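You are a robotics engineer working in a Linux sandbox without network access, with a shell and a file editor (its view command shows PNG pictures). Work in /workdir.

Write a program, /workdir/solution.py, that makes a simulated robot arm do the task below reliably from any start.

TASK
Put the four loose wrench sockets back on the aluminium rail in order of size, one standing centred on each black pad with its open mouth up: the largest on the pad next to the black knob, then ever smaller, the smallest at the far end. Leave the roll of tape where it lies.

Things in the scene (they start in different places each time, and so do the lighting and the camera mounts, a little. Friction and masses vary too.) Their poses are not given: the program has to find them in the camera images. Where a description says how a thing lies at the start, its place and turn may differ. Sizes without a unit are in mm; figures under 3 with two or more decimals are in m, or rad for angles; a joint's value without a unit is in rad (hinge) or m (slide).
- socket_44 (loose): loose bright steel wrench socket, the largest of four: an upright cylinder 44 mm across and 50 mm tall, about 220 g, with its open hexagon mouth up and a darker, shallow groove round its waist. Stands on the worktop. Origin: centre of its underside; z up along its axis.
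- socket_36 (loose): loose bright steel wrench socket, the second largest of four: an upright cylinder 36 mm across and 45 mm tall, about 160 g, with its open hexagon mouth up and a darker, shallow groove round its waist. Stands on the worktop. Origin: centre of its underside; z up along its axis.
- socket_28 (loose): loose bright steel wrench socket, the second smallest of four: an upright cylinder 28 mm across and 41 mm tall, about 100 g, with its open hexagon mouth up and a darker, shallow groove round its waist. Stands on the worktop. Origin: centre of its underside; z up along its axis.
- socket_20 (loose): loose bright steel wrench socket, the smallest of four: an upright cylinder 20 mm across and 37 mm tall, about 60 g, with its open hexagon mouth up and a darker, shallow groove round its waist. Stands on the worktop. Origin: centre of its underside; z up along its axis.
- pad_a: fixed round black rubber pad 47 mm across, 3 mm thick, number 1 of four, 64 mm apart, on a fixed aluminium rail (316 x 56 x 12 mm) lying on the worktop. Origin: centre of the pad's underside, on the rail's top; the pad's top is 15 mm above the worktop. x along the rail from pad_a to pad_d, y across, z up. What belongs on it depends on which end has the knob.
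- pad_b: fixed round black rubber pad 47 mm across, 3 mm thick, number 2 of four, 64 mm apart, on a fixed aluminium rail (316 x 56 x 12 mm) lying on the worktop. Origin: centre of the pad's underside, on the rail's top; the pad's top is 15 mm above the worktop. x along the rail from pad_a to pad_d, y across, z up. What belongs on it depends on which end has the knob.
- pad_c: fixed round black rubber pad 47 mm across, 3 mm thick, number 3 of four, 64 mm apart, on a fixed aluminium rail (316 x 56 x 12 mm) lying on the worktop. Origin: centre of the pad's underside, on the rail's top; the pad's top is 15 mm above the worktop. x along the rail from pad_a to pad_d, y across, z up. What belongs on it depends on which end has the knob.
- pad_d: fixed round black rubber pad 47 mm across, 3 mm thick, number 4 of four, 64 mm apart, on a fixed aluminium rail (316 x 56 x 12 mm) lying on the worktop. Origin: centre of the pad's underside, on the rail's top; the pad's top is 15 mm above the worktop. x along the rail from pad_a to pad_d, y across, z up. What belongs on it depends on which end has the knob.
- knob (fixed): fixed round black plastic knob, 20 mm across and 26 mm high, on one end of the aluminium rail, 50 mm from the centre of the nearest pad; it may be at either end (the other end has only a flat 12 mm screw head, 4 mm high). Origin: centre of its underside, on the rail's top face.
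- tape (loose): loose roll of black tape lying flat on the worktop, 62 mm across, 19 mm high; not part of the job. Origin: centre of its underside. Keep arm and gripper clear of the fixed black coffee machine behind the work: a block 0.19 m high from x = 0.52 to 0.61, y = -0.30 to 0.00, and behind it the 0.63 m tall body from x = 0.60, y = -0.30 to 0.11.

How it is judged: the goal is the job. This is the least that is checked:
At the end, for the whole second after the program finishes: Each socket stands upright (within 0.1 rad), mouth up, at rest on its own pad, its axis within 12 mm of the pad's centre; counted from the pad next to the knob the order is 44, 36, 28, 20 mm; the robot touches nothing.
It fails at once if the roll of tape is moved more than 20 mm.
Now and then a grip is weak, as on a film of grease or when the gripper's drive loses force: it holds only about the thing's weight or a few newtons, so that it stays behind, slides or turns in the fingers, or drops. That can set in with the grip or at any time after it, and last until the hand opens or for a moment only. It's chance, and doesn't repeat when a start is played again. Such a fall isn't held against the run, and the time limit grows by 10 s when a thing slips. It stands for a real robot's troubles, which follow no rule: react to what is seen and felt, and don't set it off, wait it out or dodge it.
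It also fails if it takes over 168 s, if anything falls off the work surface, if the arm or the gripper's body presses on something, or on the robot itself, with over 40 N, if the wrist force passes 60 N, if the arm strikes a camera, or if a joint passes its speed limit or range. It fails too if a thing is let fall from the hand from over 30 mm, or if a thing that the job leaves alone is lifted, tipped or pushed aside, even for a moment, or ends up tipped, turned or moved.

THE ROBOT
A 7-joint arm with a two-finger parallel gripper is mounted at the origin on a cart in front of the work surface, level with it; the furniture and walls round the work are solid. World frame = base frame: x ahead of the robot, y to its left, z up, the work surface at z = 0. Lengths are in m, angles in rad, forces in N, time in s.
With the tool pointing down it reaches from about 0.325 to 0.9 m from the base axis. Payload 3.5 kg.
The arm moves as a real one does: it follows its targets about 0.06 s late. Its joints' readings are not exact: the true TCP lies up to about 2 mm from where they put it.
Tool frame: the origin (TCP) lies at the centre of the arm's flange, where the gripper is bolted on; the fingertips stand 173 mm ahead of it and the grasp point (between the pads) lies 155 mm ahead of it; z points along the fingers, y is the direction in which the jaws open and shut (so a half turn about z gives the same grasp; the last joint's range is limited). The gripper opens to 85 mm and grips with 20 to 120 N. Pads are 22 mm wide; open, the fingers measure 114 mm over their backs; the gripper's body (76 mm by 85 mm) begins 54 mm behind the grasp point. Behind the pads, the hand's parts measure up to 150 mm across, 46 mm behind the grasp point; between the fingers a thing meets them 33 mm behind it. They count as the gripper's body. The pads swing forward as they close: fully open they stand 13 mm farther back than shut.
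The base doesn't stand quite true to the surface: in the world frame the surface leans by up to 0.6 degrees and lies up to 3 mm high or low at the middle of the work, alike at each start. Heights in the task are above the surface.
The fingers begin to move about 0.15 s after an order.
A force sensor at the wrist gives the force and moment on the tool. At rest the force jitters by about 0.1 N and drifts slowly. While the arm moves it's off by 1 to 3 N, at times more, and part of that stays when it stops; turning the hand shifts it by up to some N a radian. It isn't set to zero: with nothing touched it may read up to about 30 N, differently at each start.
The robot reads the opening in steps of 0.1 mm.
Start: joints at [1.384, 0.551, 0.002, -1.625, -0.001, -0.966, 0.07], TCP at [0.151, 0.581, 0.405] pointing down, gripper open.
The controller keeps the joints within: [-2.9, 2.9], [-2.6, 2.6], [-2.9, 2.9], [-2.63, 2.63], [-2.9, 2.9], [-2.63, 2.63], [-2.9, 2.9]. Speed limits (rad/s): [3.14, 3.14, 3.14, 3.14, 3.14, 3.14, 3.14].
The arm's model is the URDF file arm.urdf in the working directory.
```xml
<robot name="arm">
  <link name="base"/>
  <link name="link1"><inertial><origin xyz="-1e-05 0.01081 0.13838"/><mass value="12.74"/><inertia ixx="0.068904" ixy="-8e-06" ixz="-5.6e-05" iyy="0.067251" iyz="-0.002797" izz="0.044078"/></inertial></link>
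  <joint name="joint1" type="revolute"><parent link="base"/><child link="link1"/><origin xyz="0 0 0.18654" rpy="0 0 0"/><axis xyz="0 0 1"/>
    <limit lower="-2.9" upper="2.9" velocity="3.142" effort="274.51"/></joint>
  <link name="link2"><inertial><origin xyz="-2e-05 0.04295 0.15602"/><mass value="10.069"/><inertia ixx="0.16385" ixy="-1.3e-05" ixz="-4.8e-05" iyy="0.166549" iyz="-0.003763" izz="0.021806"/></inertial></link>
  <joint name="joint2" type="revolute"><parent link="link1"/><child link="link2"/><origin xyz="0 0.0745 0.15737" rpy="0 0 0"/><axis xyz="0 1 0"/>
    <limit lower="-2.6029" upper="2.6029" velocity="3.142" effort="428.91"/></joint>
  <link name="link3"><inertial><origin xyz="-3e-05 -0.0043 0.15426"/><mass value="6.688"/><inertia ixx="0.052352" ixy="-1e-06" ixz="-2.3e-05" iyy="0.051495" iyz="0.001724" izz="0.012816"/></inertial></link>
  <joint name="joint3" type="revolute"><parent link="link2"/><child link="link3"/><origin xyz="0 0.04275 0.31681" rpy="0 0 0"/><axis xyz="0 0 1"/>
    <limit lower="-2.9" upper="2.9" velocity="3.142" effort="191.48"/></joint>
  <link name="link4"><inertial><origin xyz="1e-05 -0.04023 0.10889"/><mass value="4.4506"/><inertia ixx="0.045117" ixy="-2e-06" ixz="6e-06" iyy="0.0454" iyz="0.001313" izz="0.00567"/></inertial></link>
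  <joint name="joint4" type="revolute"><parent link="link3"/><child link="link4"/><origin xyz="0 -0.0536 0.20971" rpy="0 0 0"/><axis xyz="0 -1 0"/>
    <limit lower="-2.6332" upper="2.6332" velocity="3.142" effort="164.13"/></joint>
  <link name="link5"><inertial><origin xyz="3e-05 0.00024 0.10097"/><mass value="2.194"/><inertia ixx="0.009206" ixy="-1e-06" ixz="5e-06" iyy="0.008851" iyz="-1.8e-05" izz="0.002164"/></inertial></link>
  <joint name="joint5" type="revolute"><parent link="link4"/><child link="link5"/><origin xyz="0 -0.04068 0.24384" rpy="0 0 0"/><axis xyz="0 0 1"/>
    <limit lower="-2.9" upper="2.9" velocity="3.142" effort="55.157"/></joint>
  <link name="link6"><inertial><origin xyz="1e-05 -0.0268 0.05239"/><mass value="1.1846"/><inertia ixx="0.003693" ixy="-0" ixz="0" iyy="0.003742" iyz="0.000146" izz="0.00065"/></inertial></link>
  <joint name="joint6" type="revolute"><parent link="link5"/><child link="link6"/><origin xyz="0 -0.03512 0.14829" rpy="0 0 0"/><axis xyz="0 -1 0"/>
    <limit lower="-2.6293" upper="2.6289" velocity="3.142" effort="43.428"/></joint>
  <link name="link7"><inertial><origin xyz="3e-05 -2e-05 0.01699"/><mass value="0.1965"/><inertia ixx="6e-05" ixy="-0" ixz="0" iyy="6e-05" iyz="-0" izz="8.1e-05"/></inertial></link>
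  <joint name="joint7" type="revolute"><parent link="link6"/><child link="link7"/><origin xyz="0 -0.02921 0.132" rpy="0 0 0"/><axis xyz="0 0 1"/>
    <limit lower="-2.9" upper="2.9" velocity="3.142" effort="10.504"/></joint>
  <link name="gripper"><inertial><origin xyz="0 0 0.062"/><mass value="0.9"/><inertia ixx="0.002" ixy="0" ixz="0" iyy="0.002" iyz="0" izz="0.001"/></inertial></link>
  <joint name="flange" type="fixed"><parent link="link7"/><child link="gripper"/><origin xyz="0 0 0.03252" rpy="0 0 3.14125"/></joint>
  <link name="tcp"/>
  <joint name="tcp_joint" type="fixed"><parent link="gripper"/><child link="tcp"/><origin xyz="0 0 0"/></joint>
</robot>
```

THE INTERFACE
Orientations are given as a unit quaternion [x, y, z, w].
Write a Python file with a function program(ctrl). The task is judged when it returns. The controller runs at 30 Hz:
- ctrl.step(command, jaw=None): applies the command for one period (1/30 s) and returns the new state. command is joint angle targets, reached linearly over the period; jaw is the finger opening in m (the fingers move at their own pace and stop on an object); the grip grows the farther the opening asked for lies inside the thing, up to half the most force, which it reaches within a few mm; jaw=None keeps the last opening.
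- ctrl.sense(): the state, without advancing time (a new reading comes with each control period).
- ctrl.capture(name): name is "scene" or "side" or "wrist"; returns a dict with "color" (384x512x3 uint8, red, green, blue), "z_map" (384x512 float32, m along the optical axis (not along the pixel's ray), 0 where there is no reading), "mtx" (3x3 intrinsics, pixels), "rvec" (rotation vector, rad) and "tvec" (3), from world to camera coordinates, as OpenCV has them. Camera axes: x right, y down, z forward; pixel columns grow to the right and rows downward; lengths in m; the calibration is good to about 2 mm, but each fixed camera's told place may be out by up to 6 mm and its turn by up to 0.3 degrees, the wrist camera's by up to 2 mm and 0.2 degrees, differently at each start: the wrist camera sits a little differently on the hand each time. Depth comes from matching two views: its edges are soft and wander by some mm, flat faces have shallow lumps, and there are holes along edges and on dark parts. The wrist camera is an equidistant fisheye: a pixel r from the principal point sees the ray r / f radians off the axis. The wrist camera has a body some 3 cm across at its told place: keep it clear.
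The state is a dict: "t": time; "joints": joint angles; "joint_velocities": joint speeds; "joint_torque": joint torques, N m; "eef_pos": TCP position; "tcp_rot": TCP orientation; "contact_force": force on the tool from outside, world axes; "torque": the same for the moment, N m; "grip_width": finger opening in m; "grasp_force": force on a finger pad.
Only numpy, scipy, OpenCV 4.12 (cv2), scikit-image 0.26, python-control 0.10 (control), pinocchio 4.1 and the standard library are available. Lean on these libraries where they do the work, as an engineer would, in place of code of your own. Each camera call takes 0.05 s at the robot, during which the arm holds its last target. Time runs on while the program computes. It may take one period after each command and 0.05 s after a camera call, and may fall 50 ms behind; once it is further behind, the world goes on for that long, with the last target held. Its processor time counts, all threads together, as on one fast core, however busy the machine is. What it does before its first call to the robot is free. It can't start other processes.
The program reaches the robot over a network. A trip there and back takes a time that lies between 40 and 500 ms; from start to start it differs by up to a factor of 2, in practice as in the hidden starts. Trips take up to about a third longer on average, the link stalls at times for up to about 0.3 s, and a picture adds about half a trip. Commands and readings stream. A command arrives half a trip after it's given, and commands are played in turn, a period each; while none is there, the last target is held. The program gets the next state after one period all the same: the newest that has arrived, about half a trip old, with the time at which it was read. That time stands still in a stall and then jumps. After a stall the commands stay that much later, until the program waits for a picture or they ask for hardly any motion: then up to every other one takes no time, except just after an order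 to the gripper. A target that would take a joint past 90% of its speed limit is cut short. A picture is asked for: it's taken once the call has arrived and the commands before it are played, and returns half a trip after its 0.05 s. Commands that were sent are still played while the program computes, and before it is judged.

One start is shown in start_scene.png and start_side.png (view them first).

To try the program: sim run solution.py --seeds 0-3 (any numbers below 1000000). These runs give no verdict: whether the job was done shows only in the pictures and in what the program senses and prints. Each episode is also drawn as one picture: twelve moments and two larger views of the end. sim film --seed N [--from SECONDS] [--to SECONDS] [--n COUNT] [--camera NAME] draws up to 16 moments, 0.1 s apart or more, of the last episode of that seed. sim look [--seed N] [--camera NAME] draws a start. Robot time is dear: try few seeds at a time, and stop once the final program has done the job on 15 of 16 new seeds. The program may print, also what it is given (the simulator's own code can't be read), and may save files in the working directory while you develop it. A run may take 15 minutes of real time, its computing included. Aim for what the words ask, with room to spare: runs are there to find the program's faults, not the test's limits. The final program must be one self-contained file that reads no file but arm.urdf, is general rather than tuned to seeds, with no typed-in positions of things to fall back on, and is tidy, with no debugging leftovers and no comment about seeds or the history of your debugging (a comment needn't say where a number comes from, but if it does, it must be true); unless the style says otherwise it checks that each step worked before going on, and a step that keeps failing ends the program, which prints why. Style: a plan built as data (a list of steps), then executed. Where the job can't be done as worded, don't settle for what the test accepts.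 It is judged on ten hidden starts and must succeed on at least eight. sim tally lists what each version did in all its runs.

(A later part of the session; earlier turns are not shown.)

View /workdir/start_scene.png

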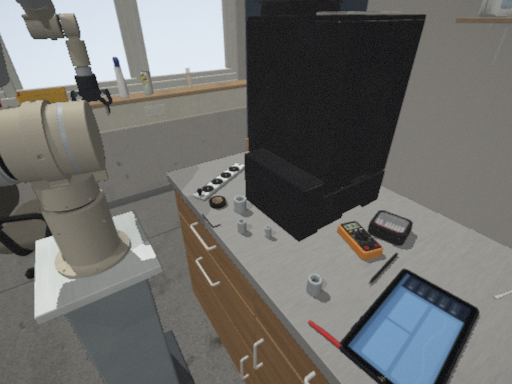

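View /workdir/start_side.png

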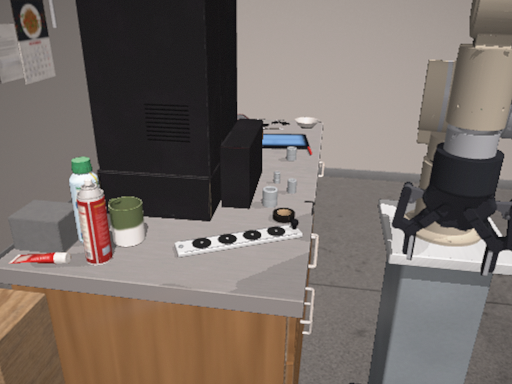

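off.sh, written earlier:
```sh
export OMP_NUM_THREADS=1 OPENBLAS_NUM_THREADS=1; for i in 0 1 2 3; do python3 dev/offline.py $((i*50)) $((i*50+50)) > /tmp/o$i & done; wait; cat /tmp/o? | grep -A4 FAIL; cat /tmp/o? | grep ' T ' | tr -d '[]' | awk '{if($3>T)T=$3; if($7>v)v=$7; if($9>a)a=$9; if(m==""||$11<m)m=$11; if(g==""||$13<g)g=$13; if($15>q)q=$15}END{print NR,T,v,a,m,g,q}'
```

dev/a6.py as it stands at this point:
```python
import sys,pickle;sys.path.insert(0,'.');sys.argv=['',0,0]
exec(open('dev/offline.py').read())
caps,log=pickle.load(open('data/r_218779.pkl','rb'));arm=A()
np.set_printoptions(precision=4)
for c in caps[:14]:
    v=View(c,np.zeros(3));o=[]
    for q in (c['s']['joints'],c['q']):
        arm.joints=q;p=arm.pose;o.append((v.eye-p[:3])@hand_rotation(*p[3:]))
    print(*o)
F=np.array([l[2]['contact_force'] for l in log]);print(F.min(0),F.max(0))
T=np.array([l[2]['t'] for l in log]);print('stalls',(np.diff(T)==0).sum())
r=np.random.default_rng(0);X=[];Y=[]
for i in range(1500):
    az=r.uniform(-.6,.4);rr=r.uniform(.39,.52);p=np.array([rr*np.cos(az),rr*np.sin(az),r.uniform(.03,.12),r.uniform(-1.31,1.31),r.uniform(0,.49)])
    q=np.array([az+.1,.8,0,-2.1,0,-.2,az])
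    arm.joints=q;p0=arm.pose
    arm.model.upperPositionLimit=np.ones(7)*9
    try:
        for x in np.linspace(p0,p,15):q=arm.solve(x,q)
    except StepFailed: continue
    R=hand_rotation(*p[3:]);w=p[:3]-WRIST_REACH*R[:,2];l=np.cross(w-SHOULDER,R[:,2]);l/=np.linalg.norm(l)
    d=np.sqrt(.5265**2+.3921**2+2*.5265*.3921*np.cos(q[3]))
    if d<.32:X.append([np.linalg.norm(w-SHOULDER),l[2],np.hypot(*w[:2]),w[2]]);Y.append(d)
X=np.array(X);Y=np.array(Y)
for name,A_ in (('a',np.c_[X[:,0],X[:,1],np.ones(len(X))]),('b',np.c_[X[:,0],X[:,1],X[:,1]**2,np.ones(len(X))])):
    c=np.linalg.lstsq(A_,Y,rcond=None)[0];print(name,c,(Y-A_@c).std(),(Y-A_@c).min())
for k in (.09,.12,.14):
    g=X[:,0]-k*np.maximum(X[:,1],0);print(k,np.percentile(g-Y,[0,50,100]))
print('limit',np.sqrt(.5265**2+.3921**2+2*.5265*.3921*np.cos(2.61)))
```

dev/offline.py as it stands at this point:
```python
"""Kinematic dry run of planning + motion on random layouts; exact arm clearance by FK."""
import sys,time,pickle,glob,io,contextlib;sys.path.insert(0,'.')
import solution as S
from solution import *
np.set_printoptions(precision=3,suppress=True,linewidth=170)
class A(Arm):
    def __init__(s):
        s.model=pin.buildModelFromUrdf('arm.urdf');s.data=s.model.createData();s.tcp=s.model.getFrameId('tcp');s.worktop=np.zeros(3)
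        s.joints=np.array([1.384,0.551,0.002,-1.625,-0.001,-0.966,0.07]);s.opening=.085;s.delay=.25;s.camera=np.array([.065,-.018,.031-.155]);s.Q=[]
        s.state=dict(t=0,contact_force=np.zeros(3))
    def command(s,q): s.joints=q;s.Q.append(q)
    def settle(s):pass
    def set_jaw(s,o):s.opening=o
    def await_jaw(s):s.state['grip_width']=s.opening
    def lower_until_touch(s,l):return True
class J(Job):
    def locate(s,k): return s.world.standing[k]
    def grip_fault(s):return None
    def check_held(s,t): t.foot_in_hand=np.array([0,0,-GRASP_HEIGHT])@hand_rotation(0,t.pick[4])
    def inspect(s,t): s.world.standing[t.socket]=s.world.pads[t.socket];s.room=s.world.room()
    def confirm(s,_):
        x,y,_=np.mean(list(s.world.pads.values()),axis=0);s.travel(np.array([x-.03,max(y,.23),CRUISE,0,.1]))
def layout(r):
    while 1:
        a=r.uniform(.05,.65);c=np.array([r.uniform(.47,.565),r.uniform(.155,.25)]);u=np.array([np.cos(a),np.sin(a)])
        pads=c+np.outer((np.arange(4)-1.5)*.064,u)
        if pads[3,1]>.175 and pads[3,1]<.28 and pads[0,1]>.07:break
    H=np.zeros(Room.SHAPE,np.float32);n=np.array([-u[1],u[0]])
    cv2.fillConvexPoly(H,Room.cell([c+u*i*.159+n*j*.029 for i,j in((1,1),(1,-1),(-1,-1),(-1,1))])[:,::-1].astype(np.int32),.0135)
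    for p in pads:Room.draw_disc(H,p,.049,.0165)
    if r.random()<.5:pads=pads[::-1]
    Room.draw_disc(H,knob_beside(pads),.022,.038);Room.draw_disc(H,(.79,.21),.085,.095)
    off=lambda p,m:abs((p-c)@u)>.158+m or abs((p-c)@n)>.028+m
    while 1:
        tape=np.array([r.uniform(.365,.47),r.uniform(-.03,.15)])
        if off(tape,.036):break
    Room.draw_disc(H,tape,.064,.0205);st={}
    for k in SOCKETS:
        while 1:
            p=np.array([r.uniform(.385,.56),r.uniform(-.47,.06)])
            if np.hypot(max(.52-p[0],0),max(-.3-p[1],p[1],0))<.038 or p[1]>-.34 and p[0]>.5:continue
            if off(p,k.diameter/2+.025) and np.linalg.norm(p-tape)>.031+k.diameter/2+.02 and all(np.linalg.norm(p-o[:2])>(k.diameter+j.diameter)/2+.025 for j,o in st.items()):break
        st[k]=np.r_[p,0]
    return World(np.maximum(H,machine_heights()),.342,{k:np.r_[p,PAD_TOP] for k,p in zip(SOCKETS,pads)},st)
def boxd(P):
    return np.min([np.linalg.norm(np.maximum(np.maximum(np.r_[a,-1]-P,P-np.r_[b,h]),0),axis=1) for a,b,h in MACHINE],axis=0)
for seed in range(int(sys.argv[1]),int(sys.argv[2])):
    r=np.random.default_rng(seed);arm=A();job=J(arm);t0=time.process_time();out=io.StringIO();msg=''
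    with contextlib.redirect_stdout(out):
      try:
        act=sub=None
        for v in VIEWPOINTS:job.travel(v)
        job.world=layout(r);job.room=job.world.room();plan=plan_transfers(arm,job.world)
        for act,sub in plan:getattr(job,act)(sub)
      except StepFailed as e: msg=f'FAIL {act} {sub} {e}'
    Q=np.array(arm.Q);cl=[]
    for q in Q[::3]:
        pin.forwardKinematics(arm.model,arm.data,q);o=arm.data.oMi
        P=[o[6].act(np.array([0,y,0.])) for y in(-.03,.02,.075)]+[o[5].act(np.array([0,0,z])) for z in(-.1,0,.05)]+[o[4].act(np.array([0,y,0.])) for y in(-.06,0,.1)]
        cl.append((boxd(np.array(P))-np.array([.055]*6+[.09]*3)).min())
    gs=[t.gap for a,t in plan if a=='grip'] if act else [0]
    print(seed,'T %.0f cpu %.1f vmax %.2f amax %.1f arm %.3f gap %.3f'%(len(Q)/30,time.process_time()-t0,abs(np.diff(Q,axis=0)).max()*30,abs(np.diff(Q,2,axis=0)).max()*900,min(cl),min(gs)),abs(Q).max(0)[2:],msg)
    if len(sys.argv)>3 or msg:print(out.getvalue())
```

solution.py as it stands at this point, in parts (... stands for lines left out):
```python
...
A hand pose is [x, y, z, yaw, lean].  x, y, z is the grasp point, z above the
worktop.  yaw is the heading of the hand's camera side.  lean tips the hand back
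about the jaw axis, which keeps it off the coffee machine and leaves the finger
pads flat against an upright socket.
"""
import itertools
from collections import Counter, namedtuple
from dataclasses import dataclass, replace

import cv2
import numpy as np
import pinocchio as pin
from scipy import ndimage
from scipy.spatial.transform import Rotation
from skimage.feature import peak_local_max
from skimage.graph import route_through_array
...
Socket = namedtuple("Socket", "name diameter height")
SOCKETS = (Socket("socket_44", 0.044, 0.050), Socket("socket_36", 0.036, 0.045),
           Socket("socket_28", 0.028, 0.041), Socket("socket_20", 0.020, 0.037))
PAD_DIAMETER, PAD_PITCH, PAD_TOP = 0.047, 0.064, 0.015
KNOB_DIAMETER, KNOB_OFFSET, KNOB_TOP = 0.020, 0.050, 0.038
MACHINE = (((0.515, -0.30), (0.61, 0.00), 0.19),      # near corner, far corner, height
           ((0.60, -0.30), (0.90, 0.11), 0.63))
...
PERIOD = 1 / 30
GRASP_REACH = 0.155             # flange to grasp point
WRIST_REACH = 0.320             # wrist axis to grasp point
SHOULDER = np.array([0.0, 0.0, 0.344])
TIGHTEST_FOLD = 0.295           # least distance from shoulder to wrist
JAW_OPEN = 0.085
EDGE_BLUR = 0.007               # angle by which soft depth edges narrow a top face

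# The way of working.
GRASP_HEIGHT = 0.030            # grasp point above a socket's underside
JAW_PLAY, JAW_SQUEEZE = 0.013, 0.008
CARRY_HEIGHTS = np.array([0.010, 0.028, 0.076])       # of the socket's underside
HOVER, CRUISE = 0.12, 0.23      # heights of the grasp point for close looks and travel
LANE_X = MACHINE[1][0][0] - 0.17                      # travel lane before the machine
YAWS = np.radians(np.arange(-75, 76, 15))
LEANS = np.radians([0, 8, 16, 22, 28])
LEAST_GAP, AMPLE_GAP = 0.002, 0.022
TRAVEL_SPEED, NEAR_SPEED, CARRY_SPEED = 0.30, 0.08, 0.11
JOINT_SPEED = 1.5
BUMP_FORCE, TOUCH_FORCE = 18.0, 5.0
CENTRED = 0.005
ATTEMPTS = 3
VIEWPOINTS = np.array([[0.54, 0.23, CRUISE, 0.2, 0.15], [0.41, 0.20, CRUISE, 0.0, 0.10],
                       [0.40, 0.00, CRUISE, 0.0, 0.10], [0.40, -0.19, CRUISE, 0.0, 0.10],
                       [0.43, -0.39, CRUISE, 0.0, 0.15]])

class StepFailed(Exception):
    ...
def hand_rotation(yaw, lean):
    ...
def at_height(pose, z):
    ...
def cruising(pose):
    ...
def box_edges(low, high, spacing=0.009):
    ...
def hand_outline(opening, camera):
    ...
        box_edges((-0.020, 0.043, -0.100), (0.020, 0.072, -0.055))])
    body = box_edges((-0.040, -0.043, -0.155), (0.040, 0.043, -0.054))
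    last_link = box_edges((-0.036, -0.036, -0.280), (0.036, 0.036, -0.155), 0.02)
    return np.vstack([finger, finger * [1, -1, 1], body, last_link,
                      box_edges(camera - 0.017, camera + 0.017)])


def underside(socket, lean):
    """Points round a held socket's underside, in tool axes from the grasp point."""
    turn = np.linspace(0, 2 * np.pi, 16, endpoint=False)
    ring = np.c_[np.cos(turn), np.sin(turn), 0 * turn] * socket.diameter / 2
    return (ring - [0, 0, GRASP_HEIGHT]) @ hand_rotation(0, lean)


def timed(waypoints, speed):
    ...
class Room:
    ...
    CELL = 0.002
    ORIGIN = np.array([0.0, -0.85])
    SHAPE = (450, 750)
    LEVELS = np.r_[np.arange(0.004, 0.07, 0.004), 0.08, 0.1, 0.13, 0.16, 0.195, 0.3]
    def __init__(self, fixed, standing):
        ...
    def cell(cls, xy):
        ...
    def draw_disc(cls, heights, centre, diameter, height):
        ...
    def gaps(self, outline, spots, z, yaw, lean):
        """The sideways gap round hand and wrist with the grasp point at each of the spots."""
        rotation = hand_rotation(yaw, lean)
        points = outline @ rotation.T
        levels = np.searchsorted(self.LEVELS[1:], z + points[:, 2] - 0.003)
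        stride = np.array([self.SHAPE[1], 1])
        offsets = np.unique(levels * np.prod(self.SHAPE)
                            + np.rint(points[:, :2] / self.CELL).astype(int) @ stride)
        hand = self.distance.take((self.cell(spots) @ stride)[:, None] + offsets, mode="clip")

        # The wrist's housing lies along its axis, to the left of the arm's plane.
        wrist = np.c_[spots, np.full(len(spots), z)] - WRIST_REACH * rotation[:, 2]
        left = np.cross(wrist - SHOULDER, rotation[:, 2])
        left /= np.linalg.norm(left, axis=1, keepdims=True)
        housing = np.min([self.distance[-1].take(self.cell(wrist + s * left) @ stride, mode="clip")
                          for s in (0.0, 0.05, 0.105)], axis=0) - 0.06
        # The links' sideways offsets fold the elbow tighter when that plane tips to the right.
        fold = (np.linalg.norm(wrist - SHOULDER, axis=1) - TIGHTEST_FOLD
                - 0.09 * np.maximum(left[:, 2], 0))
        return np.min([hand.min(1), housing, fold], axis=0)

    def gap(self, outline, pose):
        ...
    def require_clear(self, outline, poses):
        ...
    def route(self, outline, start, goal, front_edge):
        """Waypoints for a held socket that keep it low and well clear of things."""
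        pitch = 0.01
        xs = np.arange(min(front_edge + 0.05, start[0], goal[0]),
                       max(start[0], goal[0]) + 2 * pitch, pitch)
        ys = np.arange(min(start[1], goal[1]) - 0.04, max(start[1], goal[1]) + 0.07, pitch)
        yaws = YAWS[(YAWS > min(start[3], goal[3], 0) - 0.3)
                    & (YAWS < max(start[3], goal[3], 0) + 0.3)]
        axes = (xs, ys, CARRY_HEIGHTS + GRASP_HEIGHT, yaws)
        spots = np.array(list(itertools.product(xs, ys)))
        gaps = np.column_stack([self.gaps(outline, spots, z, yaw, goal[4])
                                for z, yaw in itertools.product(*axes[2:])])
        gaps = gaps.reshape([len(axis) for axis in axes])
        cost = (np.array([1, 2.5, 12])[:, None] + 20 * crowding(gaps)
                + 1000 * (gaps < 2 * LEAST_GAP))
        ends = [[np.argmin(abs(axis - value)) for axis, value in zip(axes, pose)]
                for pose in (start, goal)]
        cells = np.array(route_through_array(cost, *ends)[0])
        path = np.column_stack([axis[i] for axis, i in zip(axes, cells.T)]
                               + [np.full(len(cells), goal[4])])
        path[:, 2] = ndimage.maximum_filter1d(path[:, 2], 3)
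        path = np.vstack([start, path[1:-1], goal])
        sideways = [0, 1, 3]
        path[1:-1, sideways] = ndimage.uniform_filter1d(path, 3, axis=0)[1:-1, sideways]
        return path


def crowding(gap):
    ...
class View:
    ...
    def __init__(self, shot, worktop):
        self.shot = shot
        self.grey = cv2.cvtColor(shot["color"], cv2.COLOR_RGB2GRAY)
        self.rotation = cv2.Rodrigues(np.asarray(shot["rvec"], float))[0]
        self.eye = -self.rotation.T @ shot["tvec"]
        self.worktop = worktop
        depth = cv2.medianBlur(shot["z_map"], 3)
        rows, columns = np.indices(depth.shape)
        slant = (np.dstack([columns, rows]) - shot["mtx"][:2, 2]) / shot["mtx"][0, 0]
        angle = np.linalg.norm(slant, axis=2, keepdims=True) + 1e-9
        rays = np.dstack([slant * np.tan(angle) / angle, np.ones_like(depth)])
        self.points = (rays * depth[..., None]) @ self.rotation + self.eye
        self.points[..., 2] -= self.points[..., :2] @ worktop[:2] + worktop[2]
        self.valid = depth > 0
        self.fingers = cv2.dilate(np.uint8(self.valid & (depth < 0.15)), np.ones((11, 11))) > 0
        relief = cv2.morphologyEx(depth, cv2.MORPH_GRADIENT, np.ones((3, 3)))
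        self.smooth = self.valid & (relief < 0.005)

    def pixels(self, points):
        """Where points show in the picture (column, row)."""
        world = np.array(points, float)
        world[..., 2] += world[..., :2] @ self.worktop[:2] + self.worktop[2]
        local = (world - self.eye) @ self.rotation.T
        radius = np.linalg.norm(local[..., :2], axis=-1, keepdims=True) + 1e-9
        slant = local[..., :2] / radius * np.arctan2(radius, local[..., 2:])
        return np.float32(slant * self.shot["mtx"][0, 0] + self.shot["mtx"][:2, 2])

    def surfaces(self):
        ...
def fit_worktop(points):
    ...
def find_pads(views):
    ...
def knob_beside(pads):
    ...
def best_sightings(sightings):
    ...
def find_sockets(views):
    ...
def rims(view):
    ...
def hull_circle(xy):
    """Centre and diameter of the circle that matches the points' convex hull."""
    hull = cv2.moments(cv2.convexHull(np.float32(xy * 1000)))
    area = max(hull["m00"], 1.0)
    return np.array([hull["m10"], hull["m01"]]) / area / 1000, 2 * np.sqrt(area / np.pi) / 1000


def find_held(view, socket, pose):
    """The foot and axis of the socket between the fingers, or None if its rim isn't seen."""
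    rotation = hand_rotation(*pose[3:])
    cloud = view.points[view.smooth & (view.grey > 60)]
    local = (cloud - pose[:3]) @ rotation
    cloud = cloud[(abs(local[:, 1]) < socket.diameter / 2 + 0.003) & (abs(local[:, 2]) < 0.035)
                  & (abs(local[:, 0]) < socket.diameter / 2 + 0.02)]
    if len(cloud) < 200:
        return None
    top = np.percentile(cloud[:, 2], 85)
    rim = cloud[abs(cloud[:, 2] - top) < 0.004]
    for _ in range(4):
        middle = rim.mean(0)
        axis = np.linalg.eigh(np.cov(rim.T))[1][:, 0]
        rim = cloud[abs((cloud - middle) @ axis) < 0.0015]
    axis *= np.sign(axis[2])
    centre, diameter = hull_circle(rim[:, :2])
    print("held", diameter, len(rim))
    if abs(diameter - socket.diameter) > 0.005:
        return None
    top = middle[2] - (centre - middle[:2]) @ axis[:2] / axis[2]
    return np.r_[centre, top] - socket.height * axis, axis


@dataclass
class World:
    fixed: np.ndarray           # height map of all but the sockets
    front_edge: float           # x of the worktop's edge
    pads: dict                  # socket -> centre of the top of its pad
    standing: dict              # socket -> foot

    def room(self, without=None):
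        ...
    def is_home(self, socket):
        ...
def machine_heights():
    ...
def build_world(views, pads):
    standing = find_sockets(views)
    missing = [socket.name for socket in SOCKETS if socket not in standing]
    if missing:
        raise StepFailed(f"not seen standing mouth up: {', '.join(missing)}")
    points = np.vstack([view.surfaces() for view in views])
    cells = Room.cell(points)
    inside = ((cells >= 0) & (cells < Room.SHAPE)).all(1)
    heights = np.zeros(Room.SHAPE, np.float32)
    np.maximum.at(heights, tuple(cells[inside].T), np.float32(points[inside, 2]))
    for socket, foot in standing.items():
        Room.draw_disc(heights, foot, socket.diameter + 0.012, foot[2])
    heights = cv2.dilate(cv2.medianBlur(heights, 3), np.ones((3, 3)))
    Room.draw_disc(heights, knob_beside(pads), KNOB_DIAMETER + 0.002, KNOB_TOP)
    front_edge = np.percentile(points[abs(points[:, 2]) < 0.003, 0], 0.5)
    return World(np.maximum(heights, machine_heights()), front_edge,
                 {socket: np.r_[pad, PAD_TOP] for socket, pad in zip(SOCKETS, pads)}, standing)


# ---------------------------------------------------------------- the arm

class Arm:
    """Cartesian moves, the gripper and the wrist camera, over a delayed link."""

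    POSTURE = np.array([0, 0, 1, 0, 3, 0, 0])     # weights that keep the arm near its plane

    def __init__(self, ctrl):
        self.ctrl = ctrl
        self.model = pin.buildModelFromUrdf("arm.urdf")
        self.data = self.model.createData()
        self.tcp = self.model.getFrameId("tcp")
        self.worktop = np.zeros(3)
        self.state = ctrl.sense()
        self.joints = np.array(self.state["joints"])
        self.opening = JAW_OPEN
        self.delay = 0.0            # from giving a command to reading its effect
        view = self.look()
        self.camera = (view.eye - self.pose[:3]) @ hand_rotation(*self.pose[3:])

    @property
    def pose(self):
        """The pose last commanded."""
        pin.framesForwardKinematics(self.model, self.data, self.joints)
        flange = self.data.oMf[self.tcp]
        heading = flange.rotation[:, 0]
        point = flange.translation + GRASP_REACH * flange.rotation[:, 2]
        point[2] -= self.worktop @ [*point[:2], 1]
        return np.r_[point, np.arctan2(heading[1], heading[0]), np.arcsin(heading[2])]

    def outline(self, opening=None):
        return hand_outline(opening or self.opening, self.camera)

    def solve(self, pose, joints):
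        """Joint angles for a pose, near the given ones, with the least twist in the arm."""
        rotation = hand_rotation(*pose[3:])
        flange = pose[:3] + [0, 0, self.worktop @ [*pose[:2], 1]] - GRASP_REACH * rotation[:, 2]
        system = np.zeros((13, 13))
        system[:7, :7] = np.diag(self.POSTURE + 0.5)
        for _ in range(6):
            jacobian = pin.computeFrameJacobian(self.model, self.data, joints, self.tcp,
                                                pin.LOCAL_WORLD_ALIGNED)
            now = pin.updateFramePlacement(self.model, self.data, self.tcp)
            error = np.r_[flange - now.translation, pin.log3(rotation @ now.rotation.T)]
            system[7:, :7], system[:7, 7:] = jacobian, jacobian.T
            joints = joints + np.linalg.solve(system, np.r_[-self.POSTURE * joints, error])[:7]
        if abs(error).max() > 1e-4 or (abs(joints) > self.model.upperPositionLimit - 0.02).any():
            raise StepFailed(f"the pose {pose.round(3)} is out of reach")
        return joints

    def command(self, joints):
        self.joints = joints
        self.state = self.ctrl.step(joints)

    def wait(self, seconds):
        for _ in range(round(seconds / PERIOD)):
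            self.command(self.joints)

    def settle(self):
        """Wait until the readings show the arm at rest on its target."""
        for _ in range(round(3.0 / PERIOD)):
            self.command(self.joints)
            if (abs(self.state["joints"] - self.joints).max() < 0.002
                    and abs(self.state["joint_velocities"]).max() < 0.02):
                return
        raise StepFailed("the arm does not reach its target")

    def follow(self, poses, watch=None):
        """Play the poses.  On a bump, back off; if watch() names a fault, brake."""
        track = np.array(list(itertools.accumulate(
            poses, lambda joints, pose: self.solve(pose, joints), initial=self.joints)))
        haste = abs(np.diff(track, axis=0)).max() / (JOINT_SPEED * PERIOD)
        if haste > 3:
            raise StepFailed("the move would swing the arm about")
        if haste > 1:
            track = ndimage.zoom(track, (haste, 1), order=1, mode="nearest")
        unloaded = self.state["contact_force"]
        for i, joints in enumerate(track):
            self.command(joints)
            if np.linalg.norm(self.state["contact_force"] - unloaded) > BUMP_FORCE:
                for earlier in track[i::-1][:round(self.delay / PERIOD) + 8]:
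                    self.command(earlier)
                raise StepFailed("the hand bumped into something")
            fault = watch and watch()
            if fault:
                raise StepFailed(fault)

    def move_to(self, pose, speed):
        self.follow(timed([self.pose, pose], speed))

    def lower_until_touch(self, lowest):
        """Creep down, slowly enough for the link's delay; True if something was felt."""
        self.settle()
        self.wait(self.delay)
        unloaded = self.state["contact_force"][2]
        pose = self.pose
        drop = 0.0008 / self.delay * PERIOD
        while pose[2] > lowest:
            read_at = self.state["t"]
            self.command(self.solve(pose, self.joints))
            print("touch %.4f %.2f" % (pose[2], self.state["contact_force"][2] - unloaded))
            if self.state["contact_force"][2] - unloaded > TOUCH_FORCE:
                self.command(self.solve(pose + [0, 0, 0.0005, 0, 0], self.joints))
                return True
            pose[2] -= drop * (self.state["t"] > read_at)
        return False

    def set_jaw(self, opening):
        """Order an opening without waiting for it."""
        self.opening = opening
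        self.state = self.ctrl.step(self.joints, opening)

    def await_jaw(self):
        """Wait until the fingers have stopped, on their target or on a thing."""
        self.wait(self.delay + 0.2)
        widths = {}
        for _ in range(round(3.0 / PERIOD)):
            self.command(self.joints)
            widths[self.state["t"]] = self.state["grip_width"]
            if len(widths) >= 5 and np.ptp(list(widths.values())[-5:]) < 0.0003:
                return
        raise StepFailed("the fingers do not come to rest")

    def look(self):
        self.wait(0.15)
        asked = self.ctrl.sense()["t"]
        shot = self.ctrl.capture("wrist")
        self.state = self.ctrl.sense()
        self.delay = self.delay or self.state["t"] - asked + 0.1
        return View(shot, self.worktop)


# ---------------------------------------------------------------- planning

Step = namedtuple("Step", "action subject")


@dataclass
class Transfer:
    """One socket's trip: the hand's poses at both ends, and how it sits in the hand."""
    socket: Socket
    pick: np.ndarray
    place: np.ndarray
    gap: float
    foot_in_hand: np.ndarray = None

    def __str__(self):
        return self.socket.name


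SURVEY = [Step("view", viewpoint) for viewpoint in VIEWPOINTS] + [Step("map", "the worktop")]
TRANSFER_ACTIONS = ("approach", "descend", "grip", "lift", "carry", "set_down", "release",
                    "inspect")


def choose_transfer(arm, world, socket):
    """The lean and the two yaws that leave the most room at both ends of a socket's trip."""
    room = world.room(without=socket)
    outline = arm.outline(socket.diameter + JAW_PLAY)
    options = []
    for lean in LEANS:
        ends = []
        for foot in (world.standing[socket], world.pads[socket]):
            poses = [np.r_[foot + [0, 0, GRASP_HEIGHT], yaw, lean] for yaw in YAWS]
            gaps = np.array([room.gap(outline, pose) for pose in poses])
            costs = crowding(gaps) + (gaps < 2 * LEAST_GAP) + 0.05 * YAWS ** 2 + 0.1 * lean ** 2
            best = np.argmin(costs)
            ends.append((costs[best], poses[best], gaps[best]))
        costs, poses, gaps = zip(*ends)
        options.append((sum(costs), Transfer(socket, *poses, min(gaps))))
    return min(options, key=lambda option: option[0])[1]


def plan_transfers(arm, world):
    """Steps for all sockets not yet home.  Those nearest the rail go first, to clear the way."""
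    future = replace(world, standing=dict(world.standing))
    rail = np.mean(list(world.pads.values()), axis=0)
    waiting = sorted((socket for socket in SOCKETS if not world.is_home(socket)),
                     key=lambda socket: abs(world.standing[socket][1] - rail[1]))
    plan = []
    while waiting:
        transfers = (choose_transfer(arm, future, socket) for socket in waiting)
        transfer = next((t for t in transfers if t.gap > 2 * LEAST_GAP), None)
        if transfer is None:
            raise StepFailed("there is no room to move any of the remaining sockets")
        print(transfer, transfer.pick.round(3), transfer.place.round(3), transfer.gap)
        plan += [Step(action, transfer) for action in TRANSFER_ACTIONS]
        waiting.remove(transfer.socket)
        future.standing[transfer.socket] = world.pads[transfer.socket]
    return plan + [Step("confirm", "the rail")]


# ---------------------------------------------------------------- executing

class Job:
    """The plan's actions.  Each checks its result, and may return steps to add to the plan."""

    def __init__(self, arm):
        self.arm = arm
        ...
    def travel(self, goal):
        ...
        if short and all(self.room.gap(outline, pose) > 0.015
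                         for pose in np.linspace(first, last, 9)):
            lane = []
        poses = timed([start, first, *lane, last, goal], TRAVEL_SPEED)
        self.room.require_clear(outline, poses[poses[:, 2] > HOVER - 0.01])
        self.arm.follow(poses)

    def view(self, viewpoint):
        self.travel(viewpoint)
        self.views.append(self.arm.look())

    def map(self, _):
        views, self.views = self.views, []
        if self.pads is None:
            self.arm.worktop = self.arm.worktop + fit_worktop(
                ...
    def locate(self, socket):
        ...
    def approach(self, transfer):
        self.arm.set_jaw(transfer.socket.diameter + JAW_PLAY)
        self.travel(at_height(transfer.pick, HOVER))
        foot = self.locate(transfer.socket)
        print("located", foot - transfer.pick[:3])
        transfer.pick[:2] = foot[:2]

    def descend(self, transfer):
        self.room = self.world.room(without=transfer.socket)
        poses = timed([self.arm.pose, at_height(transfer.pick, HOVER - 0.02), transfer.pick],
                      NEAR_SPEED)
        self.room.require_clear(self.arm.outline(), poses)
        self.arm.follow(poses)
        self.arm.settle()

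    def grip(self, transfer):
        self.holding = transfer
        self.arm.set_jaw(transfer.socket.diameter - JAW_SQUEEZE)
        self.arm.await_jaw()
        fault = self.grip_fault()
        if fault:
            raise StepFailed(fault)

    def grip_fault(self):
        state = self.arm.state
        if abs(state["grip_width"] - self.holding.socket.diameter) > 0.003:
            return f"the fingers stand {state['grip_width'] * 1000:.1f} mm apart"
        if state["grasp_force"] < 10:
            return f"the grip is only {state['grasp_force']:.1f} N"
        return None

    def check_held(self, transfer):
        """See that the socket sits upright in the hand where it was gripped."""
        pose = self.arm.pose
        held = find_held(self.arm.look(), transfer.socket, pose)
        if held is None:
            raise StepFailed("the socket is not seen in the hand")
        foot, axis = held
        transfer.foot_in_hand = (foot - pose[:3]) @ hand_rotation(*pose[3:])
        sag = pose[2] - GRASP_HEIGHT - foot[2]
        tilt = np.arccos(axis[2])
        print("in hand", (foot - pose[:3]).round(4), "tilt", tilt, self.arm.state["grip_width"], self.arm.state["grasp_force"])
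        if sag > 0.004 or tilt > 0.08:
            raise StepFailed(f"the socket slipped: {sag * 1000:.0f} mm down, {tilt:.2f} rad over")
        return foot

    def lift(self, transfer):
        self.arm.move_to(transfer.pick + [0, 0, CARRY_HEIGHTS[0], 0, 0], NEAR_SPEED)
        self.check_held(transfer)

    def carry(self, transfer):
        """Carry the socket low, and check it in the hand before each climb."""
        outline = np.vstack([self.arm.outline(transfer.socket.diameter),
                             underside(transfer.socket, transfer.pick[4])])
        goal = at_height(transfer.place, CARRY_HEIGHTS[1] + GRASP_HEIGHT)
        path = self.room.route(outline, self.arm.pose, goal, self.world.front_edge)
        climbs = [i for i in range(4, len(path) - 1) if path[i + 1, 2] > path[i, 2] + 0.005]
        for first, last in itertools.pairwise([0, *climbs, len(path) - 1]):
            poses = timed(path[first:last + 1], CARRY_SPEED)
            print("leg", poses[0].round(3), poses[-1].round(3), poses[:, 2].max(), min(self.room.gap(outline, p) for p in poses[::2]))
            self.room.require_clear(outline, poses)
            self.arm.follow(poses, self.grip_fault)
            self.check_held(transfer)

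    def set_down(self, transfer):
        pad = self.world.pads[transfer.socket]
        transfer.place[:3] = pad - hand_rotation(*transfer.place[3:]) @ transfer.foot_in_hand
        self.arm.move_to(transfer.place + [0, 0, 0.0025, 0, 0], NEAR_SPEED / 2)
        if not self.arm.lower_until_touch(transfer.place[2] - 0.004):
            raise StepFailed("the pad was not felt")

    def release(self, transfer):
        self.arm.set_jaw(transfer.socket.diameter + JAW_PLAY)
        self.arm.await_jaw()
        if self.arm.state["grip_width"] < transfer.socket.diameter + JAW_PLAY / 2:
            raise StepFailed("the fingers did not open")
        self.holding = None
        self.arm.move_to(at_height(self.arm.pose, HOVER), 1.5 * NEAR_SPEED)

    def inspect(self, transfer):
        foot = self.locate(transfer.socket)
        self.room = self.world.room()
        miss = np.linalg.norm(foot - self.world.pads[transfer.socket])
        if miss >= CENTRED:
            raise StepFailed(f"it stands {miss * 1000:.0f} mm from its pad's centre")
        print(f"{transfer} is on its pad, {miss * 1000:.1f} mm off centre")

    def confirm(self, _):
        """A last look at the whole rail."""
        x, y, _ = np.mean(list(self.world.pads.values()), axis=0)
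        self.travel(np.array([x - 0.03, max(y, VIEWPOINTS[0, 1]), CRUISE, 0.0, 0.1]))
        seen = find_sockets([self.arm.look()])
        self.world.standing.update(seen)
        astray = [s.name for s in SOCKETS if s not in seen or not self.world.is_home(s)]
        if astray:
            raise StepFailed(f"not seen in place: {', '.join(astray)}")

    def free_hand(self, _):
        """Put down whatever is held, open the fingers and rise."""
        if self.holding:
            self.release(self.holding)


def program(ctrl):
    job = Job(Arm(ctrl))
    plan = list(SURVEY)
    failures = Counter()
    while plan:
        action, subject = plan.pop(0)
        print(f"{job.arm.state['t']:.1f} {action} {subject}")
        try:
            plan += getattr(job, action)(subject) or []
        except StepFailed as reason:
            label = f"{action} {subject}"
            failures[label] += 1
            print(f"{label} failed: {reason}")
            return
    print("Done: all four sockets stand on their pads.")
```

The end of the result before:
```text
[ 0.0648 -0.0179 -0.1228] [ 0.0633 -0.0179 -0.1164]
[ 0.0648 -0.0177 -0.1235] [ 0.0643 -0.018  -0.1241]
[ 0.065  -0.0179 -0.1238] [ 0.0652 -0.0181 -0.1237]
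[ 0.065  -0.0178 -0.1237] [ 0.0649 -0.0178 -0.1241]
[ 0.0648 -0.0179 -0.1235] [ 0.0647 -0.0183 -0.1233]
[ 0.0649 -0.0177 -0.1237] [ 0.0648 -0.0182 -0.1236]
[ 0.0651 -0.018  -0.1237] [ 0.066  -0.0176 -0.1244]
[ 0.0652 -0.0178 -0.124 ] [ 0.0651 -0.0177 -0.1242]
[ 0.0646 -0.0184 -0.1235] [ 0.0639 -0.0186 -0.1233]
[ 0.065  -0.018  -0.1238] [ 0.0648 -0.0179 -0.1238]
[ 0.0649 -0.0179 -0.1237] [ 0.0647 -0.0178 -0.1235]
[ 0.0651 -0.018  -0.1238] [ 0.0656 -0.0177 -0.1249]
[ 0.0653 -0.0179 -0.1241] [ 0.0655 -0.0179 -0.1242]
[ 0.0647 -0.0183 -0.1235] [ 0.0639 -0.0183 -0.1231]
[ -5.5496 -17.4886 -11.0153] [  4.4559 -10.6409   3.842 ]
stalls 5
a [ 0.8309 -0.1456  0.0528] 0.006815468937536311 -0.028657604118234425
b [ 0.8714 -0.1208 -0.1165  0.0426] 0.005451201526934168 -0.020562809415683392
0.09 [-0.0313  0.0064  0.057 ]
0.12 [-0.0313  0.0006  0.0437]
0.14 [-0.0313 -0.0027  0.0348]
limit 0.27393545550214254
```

```bash
cd /workdir; python3 - <<'E'
s=open('solution.py').read()
def rep(a,b,n=1):
    global s
    assert s.count(a)>=1,a
    s=s.replace(a,b)
def between(a,b,new):
    global s
    i=s.index(a);j=s.index(b,i) if b else len(s);s=s[:i]+new+s[j:]
rep("- 0.09 * np.maximum","- 0.14 * np.maximum")
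rep("np.arange(-75, 76, 15)","np.arange(-60, 61, 15)")
rep("np.array([1, 2.5, 12])","np.array([1, 4, 16])")
rep("from dataclasses import dataclass, replace\n","from dataclasses import dataclass, replace\nfrom functools import cache\n")
between("def find_held","@dataclass\nclass World",'''def find_held(view, socket, grasp_point, rotation):
    """The foot and axis of the socket between the fingers, or None if its rim isn't seen."""
    cloud, grey = view.points[view.smooth], view.grey[view.smooth]
    along, across, ahead = abs((cloud - grasp_point) @ rotation).T
    radius = socket.diameter / 2
    near = (across < radius + 0.003) & (along < radius + 0.02) & (ahead < 0.030)
    core = near & (across < 0.6 * radius)
    if core.sum() < 200:
        return None
    cloud = cloud[near & (grey > 0.55 * np.median(grey[core]))]     # the fingers are black
    rim = cloud[abs(cloud[:, 2] - np.percentile(cloud[:, 2], 85)) < 0.004]
    for _ in range(4):
        if len(rim) < 100:
            return None
        middle = rim.mean(0)
        axis = np.linalg.eigh(np.cov(rim.T))[1][:, 0]
        rim = cloud[abs((cloud - middle) @ axis) < 0.0015]
    centre, diameter = hull_circle(rim[:, :2])
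    if abs(diameter - socket.diameter) > 0.005 or abs(axis[2]) < 0.5:
        return None
    axis *= np.sign(axis[2])
    top = middle[2] - (centre - middle[:2]) @ axis[:2] / axis[2]
    return np.r_[centre, top] - socket.height * axis, axis


''')
rep('''        view = self.look()
        self.camera = (view.eye - self.pose[:3]) @ hand_rotation(*self.pose[3:])
''','''        self.settle()
        asked = ctrl.sense()["t"]
        eye = self.look(pause=0).eye
        self.delay = self.state["t"] - asked + 0.1      # from a command to reading its effect
        flange = Rotation.from_quat(self.state["tcp_rot"]).as_matrix()
        self.camera = (eye - self.state["eef_pos"]) @ flange - [0, 0, GRASP_REACH]
''')
rep('''        self.delay = 0.0            # from giving a command to reading its effect
''','')
between("    def lower_until_touch","    def set_jaw",'''    def lower_until_touch(self, lowest, overshoot):
        """Creep down, going no more than overshoot past a touch; True if one was felt."""
        self.settle()
        self.wait(self.delay)
        unloaded = self.state["contact_force"][2]
        pose = self.pose
        while pose[2] > lowest:
            read_at = self.state["t"]
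            self.command(self.solve(pose, self.joints))
            if self.state["contact_force"][2] - unloaded > TOUCH_FORCE:
                self.command(self.solve(at_height(pose, pose[2] + overshoot / 2), self.joints))
                return True
            if self.state["t"] > read_at:       # stand still while the link stalls
                pose[2] -= overshoot * PERIOD / self.delay
        return False

''')
between("    def look(self)","# ---------------------------------------------------------------- planning",'''    def look(self, pause=0.2):
        self.wait(pause)
        shot = self.ctrl.capture("wrist")
        self.state = self.ctrl.sense()
        return View(shot, self.worktop)


''')
rep("        self.eye = -self.rotation.T @ shot[\"tvec\"]\n        self.worktop = worktop\n","        self.origin = -self.rotation.T @ shot[\"tvec\"]\n        self.eye = self.origin - [0, 0, worktop @ [*self.origin[:2], 1]]\n        self.worktop = worktop\n")
rep("@ self.rotation + self.eye","@ self.rotation + self.origin");rep("(world - self.eye)","(world - self.origin)")
between("def choose_transfer","# ---------------------------------------------------------------- executing",'''def choose_transfer(arm, world, socket):
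    """The lean and the two yaws that leave the most room at both ends of a socket's trip."""
    room = world.room(without=socket)
    hand = arm.outline(socket.diameter + JAW_PLAY)
    options = []
    for lean in LEANS:
        outline = np.vstack([hand, underside(socket, lean, raised=0.013)])
        ends = []
        for foot in (world.standing[socket], world.pads[socket]):
            poses = [np.r_[foot + [0, 0, GRASP_HEIGHT], yaw, lean] for yaw in YAWS]
            gaps = np.array([room.gap(outline, pose) for pose in poses])
            costs = crowding(gaps) + (gaps < PLANNED_GAP) + 0.05 * YAWS ** 2 + 0.1 * lean ** 2
            best = np.argmin(costs)
            ends.append((costs[best], poses[best], gaps[best]))
        costs, poses, gaps = zip(*ends)
        options.append((sum(costs), Transfer(socket, *poses, min(gaps))))
    return min(options, key=lambda option: option[0])[1]


def plan_transfers(arm, world):
    """Steps for all sockets not yet home: if there is room, those nearest the rail first."""
    @cache
    def transfer(socket, moved):
        standing = world.standing | {other: world.pads[other] for other in moved}
        return choose_transfer(arm, replace(world, standing=standing), socket)

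    rail = np.mean(list(world.pads.values()), axis=0)
    waiting = sorted((socket for socket in SOCKETS if not world.is_home(socket)),
                     key=lambda socket: abs(world.standing[socket][1] - rail[1]))
    for order in itertools.permutations(waiting):
        trips = [(socket, frozenset(order[:i])) for i, socket in enumerate(order)]
        if all(transfer(*trip).gap >= PLANNED_GAP for trip in trips):
            print([(str(transfer(*t)), transfer(*t).pick.round(3).tolist(), transfer(*t).place.round(3).tolist(), round(transfer(*t).gap, 3)) for t in trips])  # DBG
            return [Step(action, transfer(*trip)) for trip in trips
                    for action in TRANSFER_ACTIONS] + [Step("confirm", "the rail")]
    raise StepFailed("in no order is there room to move all the sockets")


''')
rep("LEAST_GAP, AMPLE_GAP = 0.002, 0.022","LEAST_GAP, PLANNED_GAP, AMPLE_GAP = 0.002, 0.004, 0.022")
rep("(gaps < 2 * LEAST_GAP)","(gaps < PLANNED_GAP)")
rep("def underside(socket, lean):","def underside(socket, lean, raised=0.0):");rep("(ring - [0, 0, GRASP_HEIGHT])","(ring - [0, 0, GRASP_HEIGHT - raised])")
rep('''TRANSFER_ACTIONS = (''','''RECOVERY = [Step("free_hand", "the hand")] + SURVEY
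TRANSFER_ACTIONS = (''')
rep("    foot_in_hand: np.ndarray = None\n","    width: float = None\n    foot_in_hand: np.ndarray = None\n")
rep("        print(\"located\", foot - transfer.pick[:3])\n","")
rep('''    def view(self, viewpoint):
        self.travel''','''    def view(self, viewpoint):
        self.arm.set_jaw(JAW_OPEN)
        self.travel''')
between("    def grip(self",None,'''    def grip(self, transfer):
        self.holding = transfer
        self.arm.set_jaw(transfer.socket.diameter - JAW_SQUEEZE)
        self.arm.await_jaw()
        transfer.width = self.arm.state["grip_width"]
        if abs(transfer.width - transfer.socket.diameter) > 0.004:
            raise StepFailed(f"the fingers stopped {transfer.width * 1000:.1f} mm apart")
        self.feel_held()

    def feel_held(self, may_stop=True):
        """Check the fingers' readings.  A weak grip is only a fault where the hand may stop."""
        width, force = self.arm.state["grip_width"], self.arm.state["grasp_force"]
        if width < self.holding.width - 0.004:
            raise StepFailed("the socket has left the fingers")
        if may_stop and force < LEAST_GRIP:
            raise StepFailed(f"the grip has weakened to {force:.1f} N")

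    def see_held(self):
        """Check that the socket still sits upright in the hand where it was gripped."""
        view = self.arm.look()
        rotation = hand_rotation(*self.arm.pose[3:])
        grasp_point = view.eye - rotation @ self.arm.camera
        held = find_held(view, self.holding.socket, grasp_point, rotation)
        if held is None:
            raise StepFailed("the socket is not seen upright in the hand")
        foot, axis = held
        self.holding.foot_in_hand = (foot - grasp_point) @ rotation
        sag = grasp_point[2] - GRASP_HEIGHT - foot[2]
        tilt = np.arccos(axis[2])
        print("  in hand", (foot - grasp_point).round(4), "tilt %.3f %.4f %.1f" % (tilt, self.arm.state["grip_width"], self.arm.state["grasp_force"]))  # DBG
        if sag > 0.0035 or tilt > 0.08:
            raise StepFailed(f"the socket has slid {sag * 1000:.0f} mm and turned {tilt:.2f} rad")
        self.feel_held()

    def lift(self, transfer):
        heights = CARRY_HEIGHTS + GRASP_HEIGHT
        self.arm.move_to(at_height(transfer.pick, heights[heights > transfer.pick[2]][0]),
                         NEAR_SPEED)
        self.see_held()

    def carry(self, transfer):
        """Carry the socket close above the worktop, and check it before each climb."""
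        outline = np.vstack([self.arm.outline(transfer.socket.diameter),
                             underside(transfer.socket, transfer.pick[4])])
        low, over_rail, _ = CARRY_HEIGHTS + GRASP_HEIGHT
        path = self.room.route(outline, self.arm.pose, at_height(transfer.place, over_rail),
                               self.world.front_edge)
        is_low = path[:, 2] < low + 0.002
        climbs = [i for i in range(3, len(path) - 1) if is_low[i] and not is_low[i + 1]]
        legs = [timed(path[first:last + 1], CARRY_SPEED)
                for first, last in itertools.pairwise([0, *climbs, len(path) - 1])]
        self.room.require_clear(outline, np.vstack(legs))
        for poses in legs:
            print("  leg", poses[-1].round(3), "%.3f %.3f" % (poses[:, 2].max(), min(self.room.gap(outline, p) for p in poses[::2])))  # DBG
            self.arm.follow(poses, lambda: self.feel_held(may_stop=self.arm.pose[2] < low + 0.001))
            self.see_held()

    def set_down(self, transfer):
        pad = self.world.pads[transfer.socket]
        transfer.place[:3] = pad - hand_rotation(*transfer.place[3:]) @ transfer.foot_in_hand
        self.arm.move_to(at_height(transfer.place, transfer.place[2] + 0.0025), NEAR_SPEED / 2)
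        if not self.arm.lower_until_touch(transfer.place[2] - 0.004, overshoot=0.0008):
            raise StepFailed("the pad was not felt")

    def release(self, transfer):
        self.arm.set_jaw(transfer.socket.diameter + JAW_PLAY)
        self.arm.await_jaw()
        if self.arm.state["grip_width"] < transfer.socket.diameter + JAW_PLAY / 2:
            raise StepFailed("the fingers did not open")
        self.holding = None
        self.rise()

    def rise(self):
        pose = self.arm.pose
        if pose[2] < HOVER - 0.005:
            self.arm.move_to(at_height(pose, HOVER), 1.5 * NEAR_SPEED)

    def inspect(self, transfer):
        foot = self.locate(transfer.socket)
        self.room = self.world.room()
        miss = np.linalg.norm(foot - self.world.pads[transfer.socket])
        if miss >= CENTRED:
            raise StepFailed(f"it stands {miss * 1000:.0f} mm from its pad's centre")
        print(f"{transfer} is on its pad, {miss * 1000:.1f} mm off centre")

    def confirm(self, _):
        """A last look at the whole rail."""
        x, y, _ = np.mean(list(self.world.pads.values()), axis=0)
        self.view(np.array([x - 0.07, max(y, VIEWPOINTS[0, 1]), CRUISE, 0.0, 0.1]))
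        seen = find_sockets([self.views.pop()])
        self.world.standing.update(seen)
        astray = [s.name for s in SOCKETS if s not in seen or not self.world.is_home(s)]
        if astray:
            raise StepFailed(f"not seen in place: {', '.join(astray)}")

    def free_hand(self, _):
        """Lower whatever is still in the fingers onto what lies beneath, let go and rise."""
        self.views = []
        self.arm.settle()
        if self.holding:
            if self.arm.state["grip_width"] > self.holding.socket.diameter - JAW_SQUEEZE + 0.002:
                row, column = Room.cell(self.arm.pose)
                beneath = self.world.fixed[row - 5:row + 6, column - 5:column + 6].max()
                self.arm.lower_until_touch(beneath + GRASP_HEIGHT - 0.004, overshoot=0.0015)
                self.release(self.holding)
            self.holding = None
        self.rise()


def program(ctrl):
    job = Job(Arm(ctrl))
    plan = list(SURVEY)
    failures = Counter()
    while plan:
        action, subject = plan.pop(0)
        if action in ("approach", "map", "free_hand"): print(f"{job.arm.state['t']:.1f} {action} {subject}")  # DBG
        try:
            plan += getattr(job, action)(subject) or []
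        except StepFailed as reason:
            step = f"{action} ({subject})"
            failures[step] += 1
            print(f"{step} failed at {job.arm.state['t']:.1f} s: {reason}")
            if failures[step] == ATTEMPTS:
                print(f"Giving up: {step} has failed {ATTEMPTS} times.")
                return
            plan = list(RECOVERY)
    print("Done: all four sockets stand on their pads.")
''')
rep("BUMP_FORCE, TOUCH_FORCE = 18.0, 5.0","BUMP_FORCE, TOUCH_FORCE, LEAST_GRIP = 18.0, 5.0, 12.0")
rep('''            fault = watch and watch()
            if fault:
                raise StepFailed(fault)
''','''            if watch:
                watch()
''')
rep("On a bump, back off; if watch() names a fault, brake.","On a bump, back off.  watch() is called each period, and may raise.")
open('solution.py','w').write(s)
o=open('dev/offline.py').read()
o=o.replace("def grip_fault(s):return None","def feel_held(s,may_stop=0):return None\n    def grip(s,t):s.holding=t;s.arm.opening=t.socket.diameter").replace("def check_held(s,t): t.foot_in_hand","def see_held(s): t=s.holding;t.foot_in_hand").replace("touch(s,l)","touch(s,l,overshoot)").replace("s.travel(np.array([x-.03","s.arm.opening=.085;s.travel(np.array([x-.07")
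open('dev/offline.py','w').write(o)
E
bash dev/off.sh
```

```text
50 T 59 cpu 2.6 vmax 1.22 amax 5.1 arm 0.040 gap 0.007 [0.454 2.428 0.17  0.966 1.63 ] FAIL carry socket_28 no room for the hand at [ 0.545  0.149  0.058 -0.199  0.   ]
[('socket_44', [0.396, -0.176, 0.03, 0.0, 0.0], [0.466, 0.159, 0.045, 0.0, 0.0], np.float64(0.017)), ('socket_20', [0.459, -0.272, 0.03, -0.785, 0.384], [0.632, 0.255, 0.045, 0.0, 0.384], np.float64(0.007)), ('socket_36', [0.455, -0.329, 0.03, 0.785, 0.279], [0.521, 0.191, 0.045, 0.524, 0.279], np.float64(0.022)), ('socket_28', [0.442, -0.404, 0.03, 0.0, 0.0], [0.577, 0.223, 0.045, 0.0, 0.0], np.float64(0.022))]
  leg [ 0.472  0.074  0.04  -0.262  0.   ] 0.040 0.016
  leg [ 0.466  0.159  0.058 -0.     0.   ] 0.058 0.016
  leg [ 0.642  0.188  0.04  -0.698  0.384] 0.040 0.007
--
198 T 43 cpu 2.0 vmax 1.48 amax 5.0 arm 0.044 gap 0.016 [0.387 2.444 0.16  0.966 1.58 ] FAIL carry socket_36 no room for the hand at [0.516 0.094 0.058 0.103 0.   ]
[('socket_44', [0.479, -0.368, 0.03, 0.785, 0.279], [0.465, 0.115, 0.045, 0.0, 0.279], np.float64(0.016)), ('socket_28', [0.386, -0.399, 0.03, 0.0, 0.14], [0.576, 0.179, 0.045, -0.262, 0.14], np.float64(0.02)), ('socket_36', [0.456, -0.442, 0.03, 0.0, 0.0], [0.52, 0.147, 0.045, 0.262, 0.0], np.float64(0.024)), ('socket_20', [0.388, -0.466, 0.03, 0.0, 0.0], [0.631, 0.212, 0.045, 0.0, 0.0], np.float64(0.025))]
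  leg [ 0.449 -0.088  0.04   0.524  0.279] 0.040 0.022
  leg [0.465 0.115 0.058 0.    0.279] 0.058 0.014
  leg [ 0.386 -0.089  0.04   0.087  0.14 ] 0.040 0.028
200 77 1.52 17.9 0.013 0.005 2.537
```

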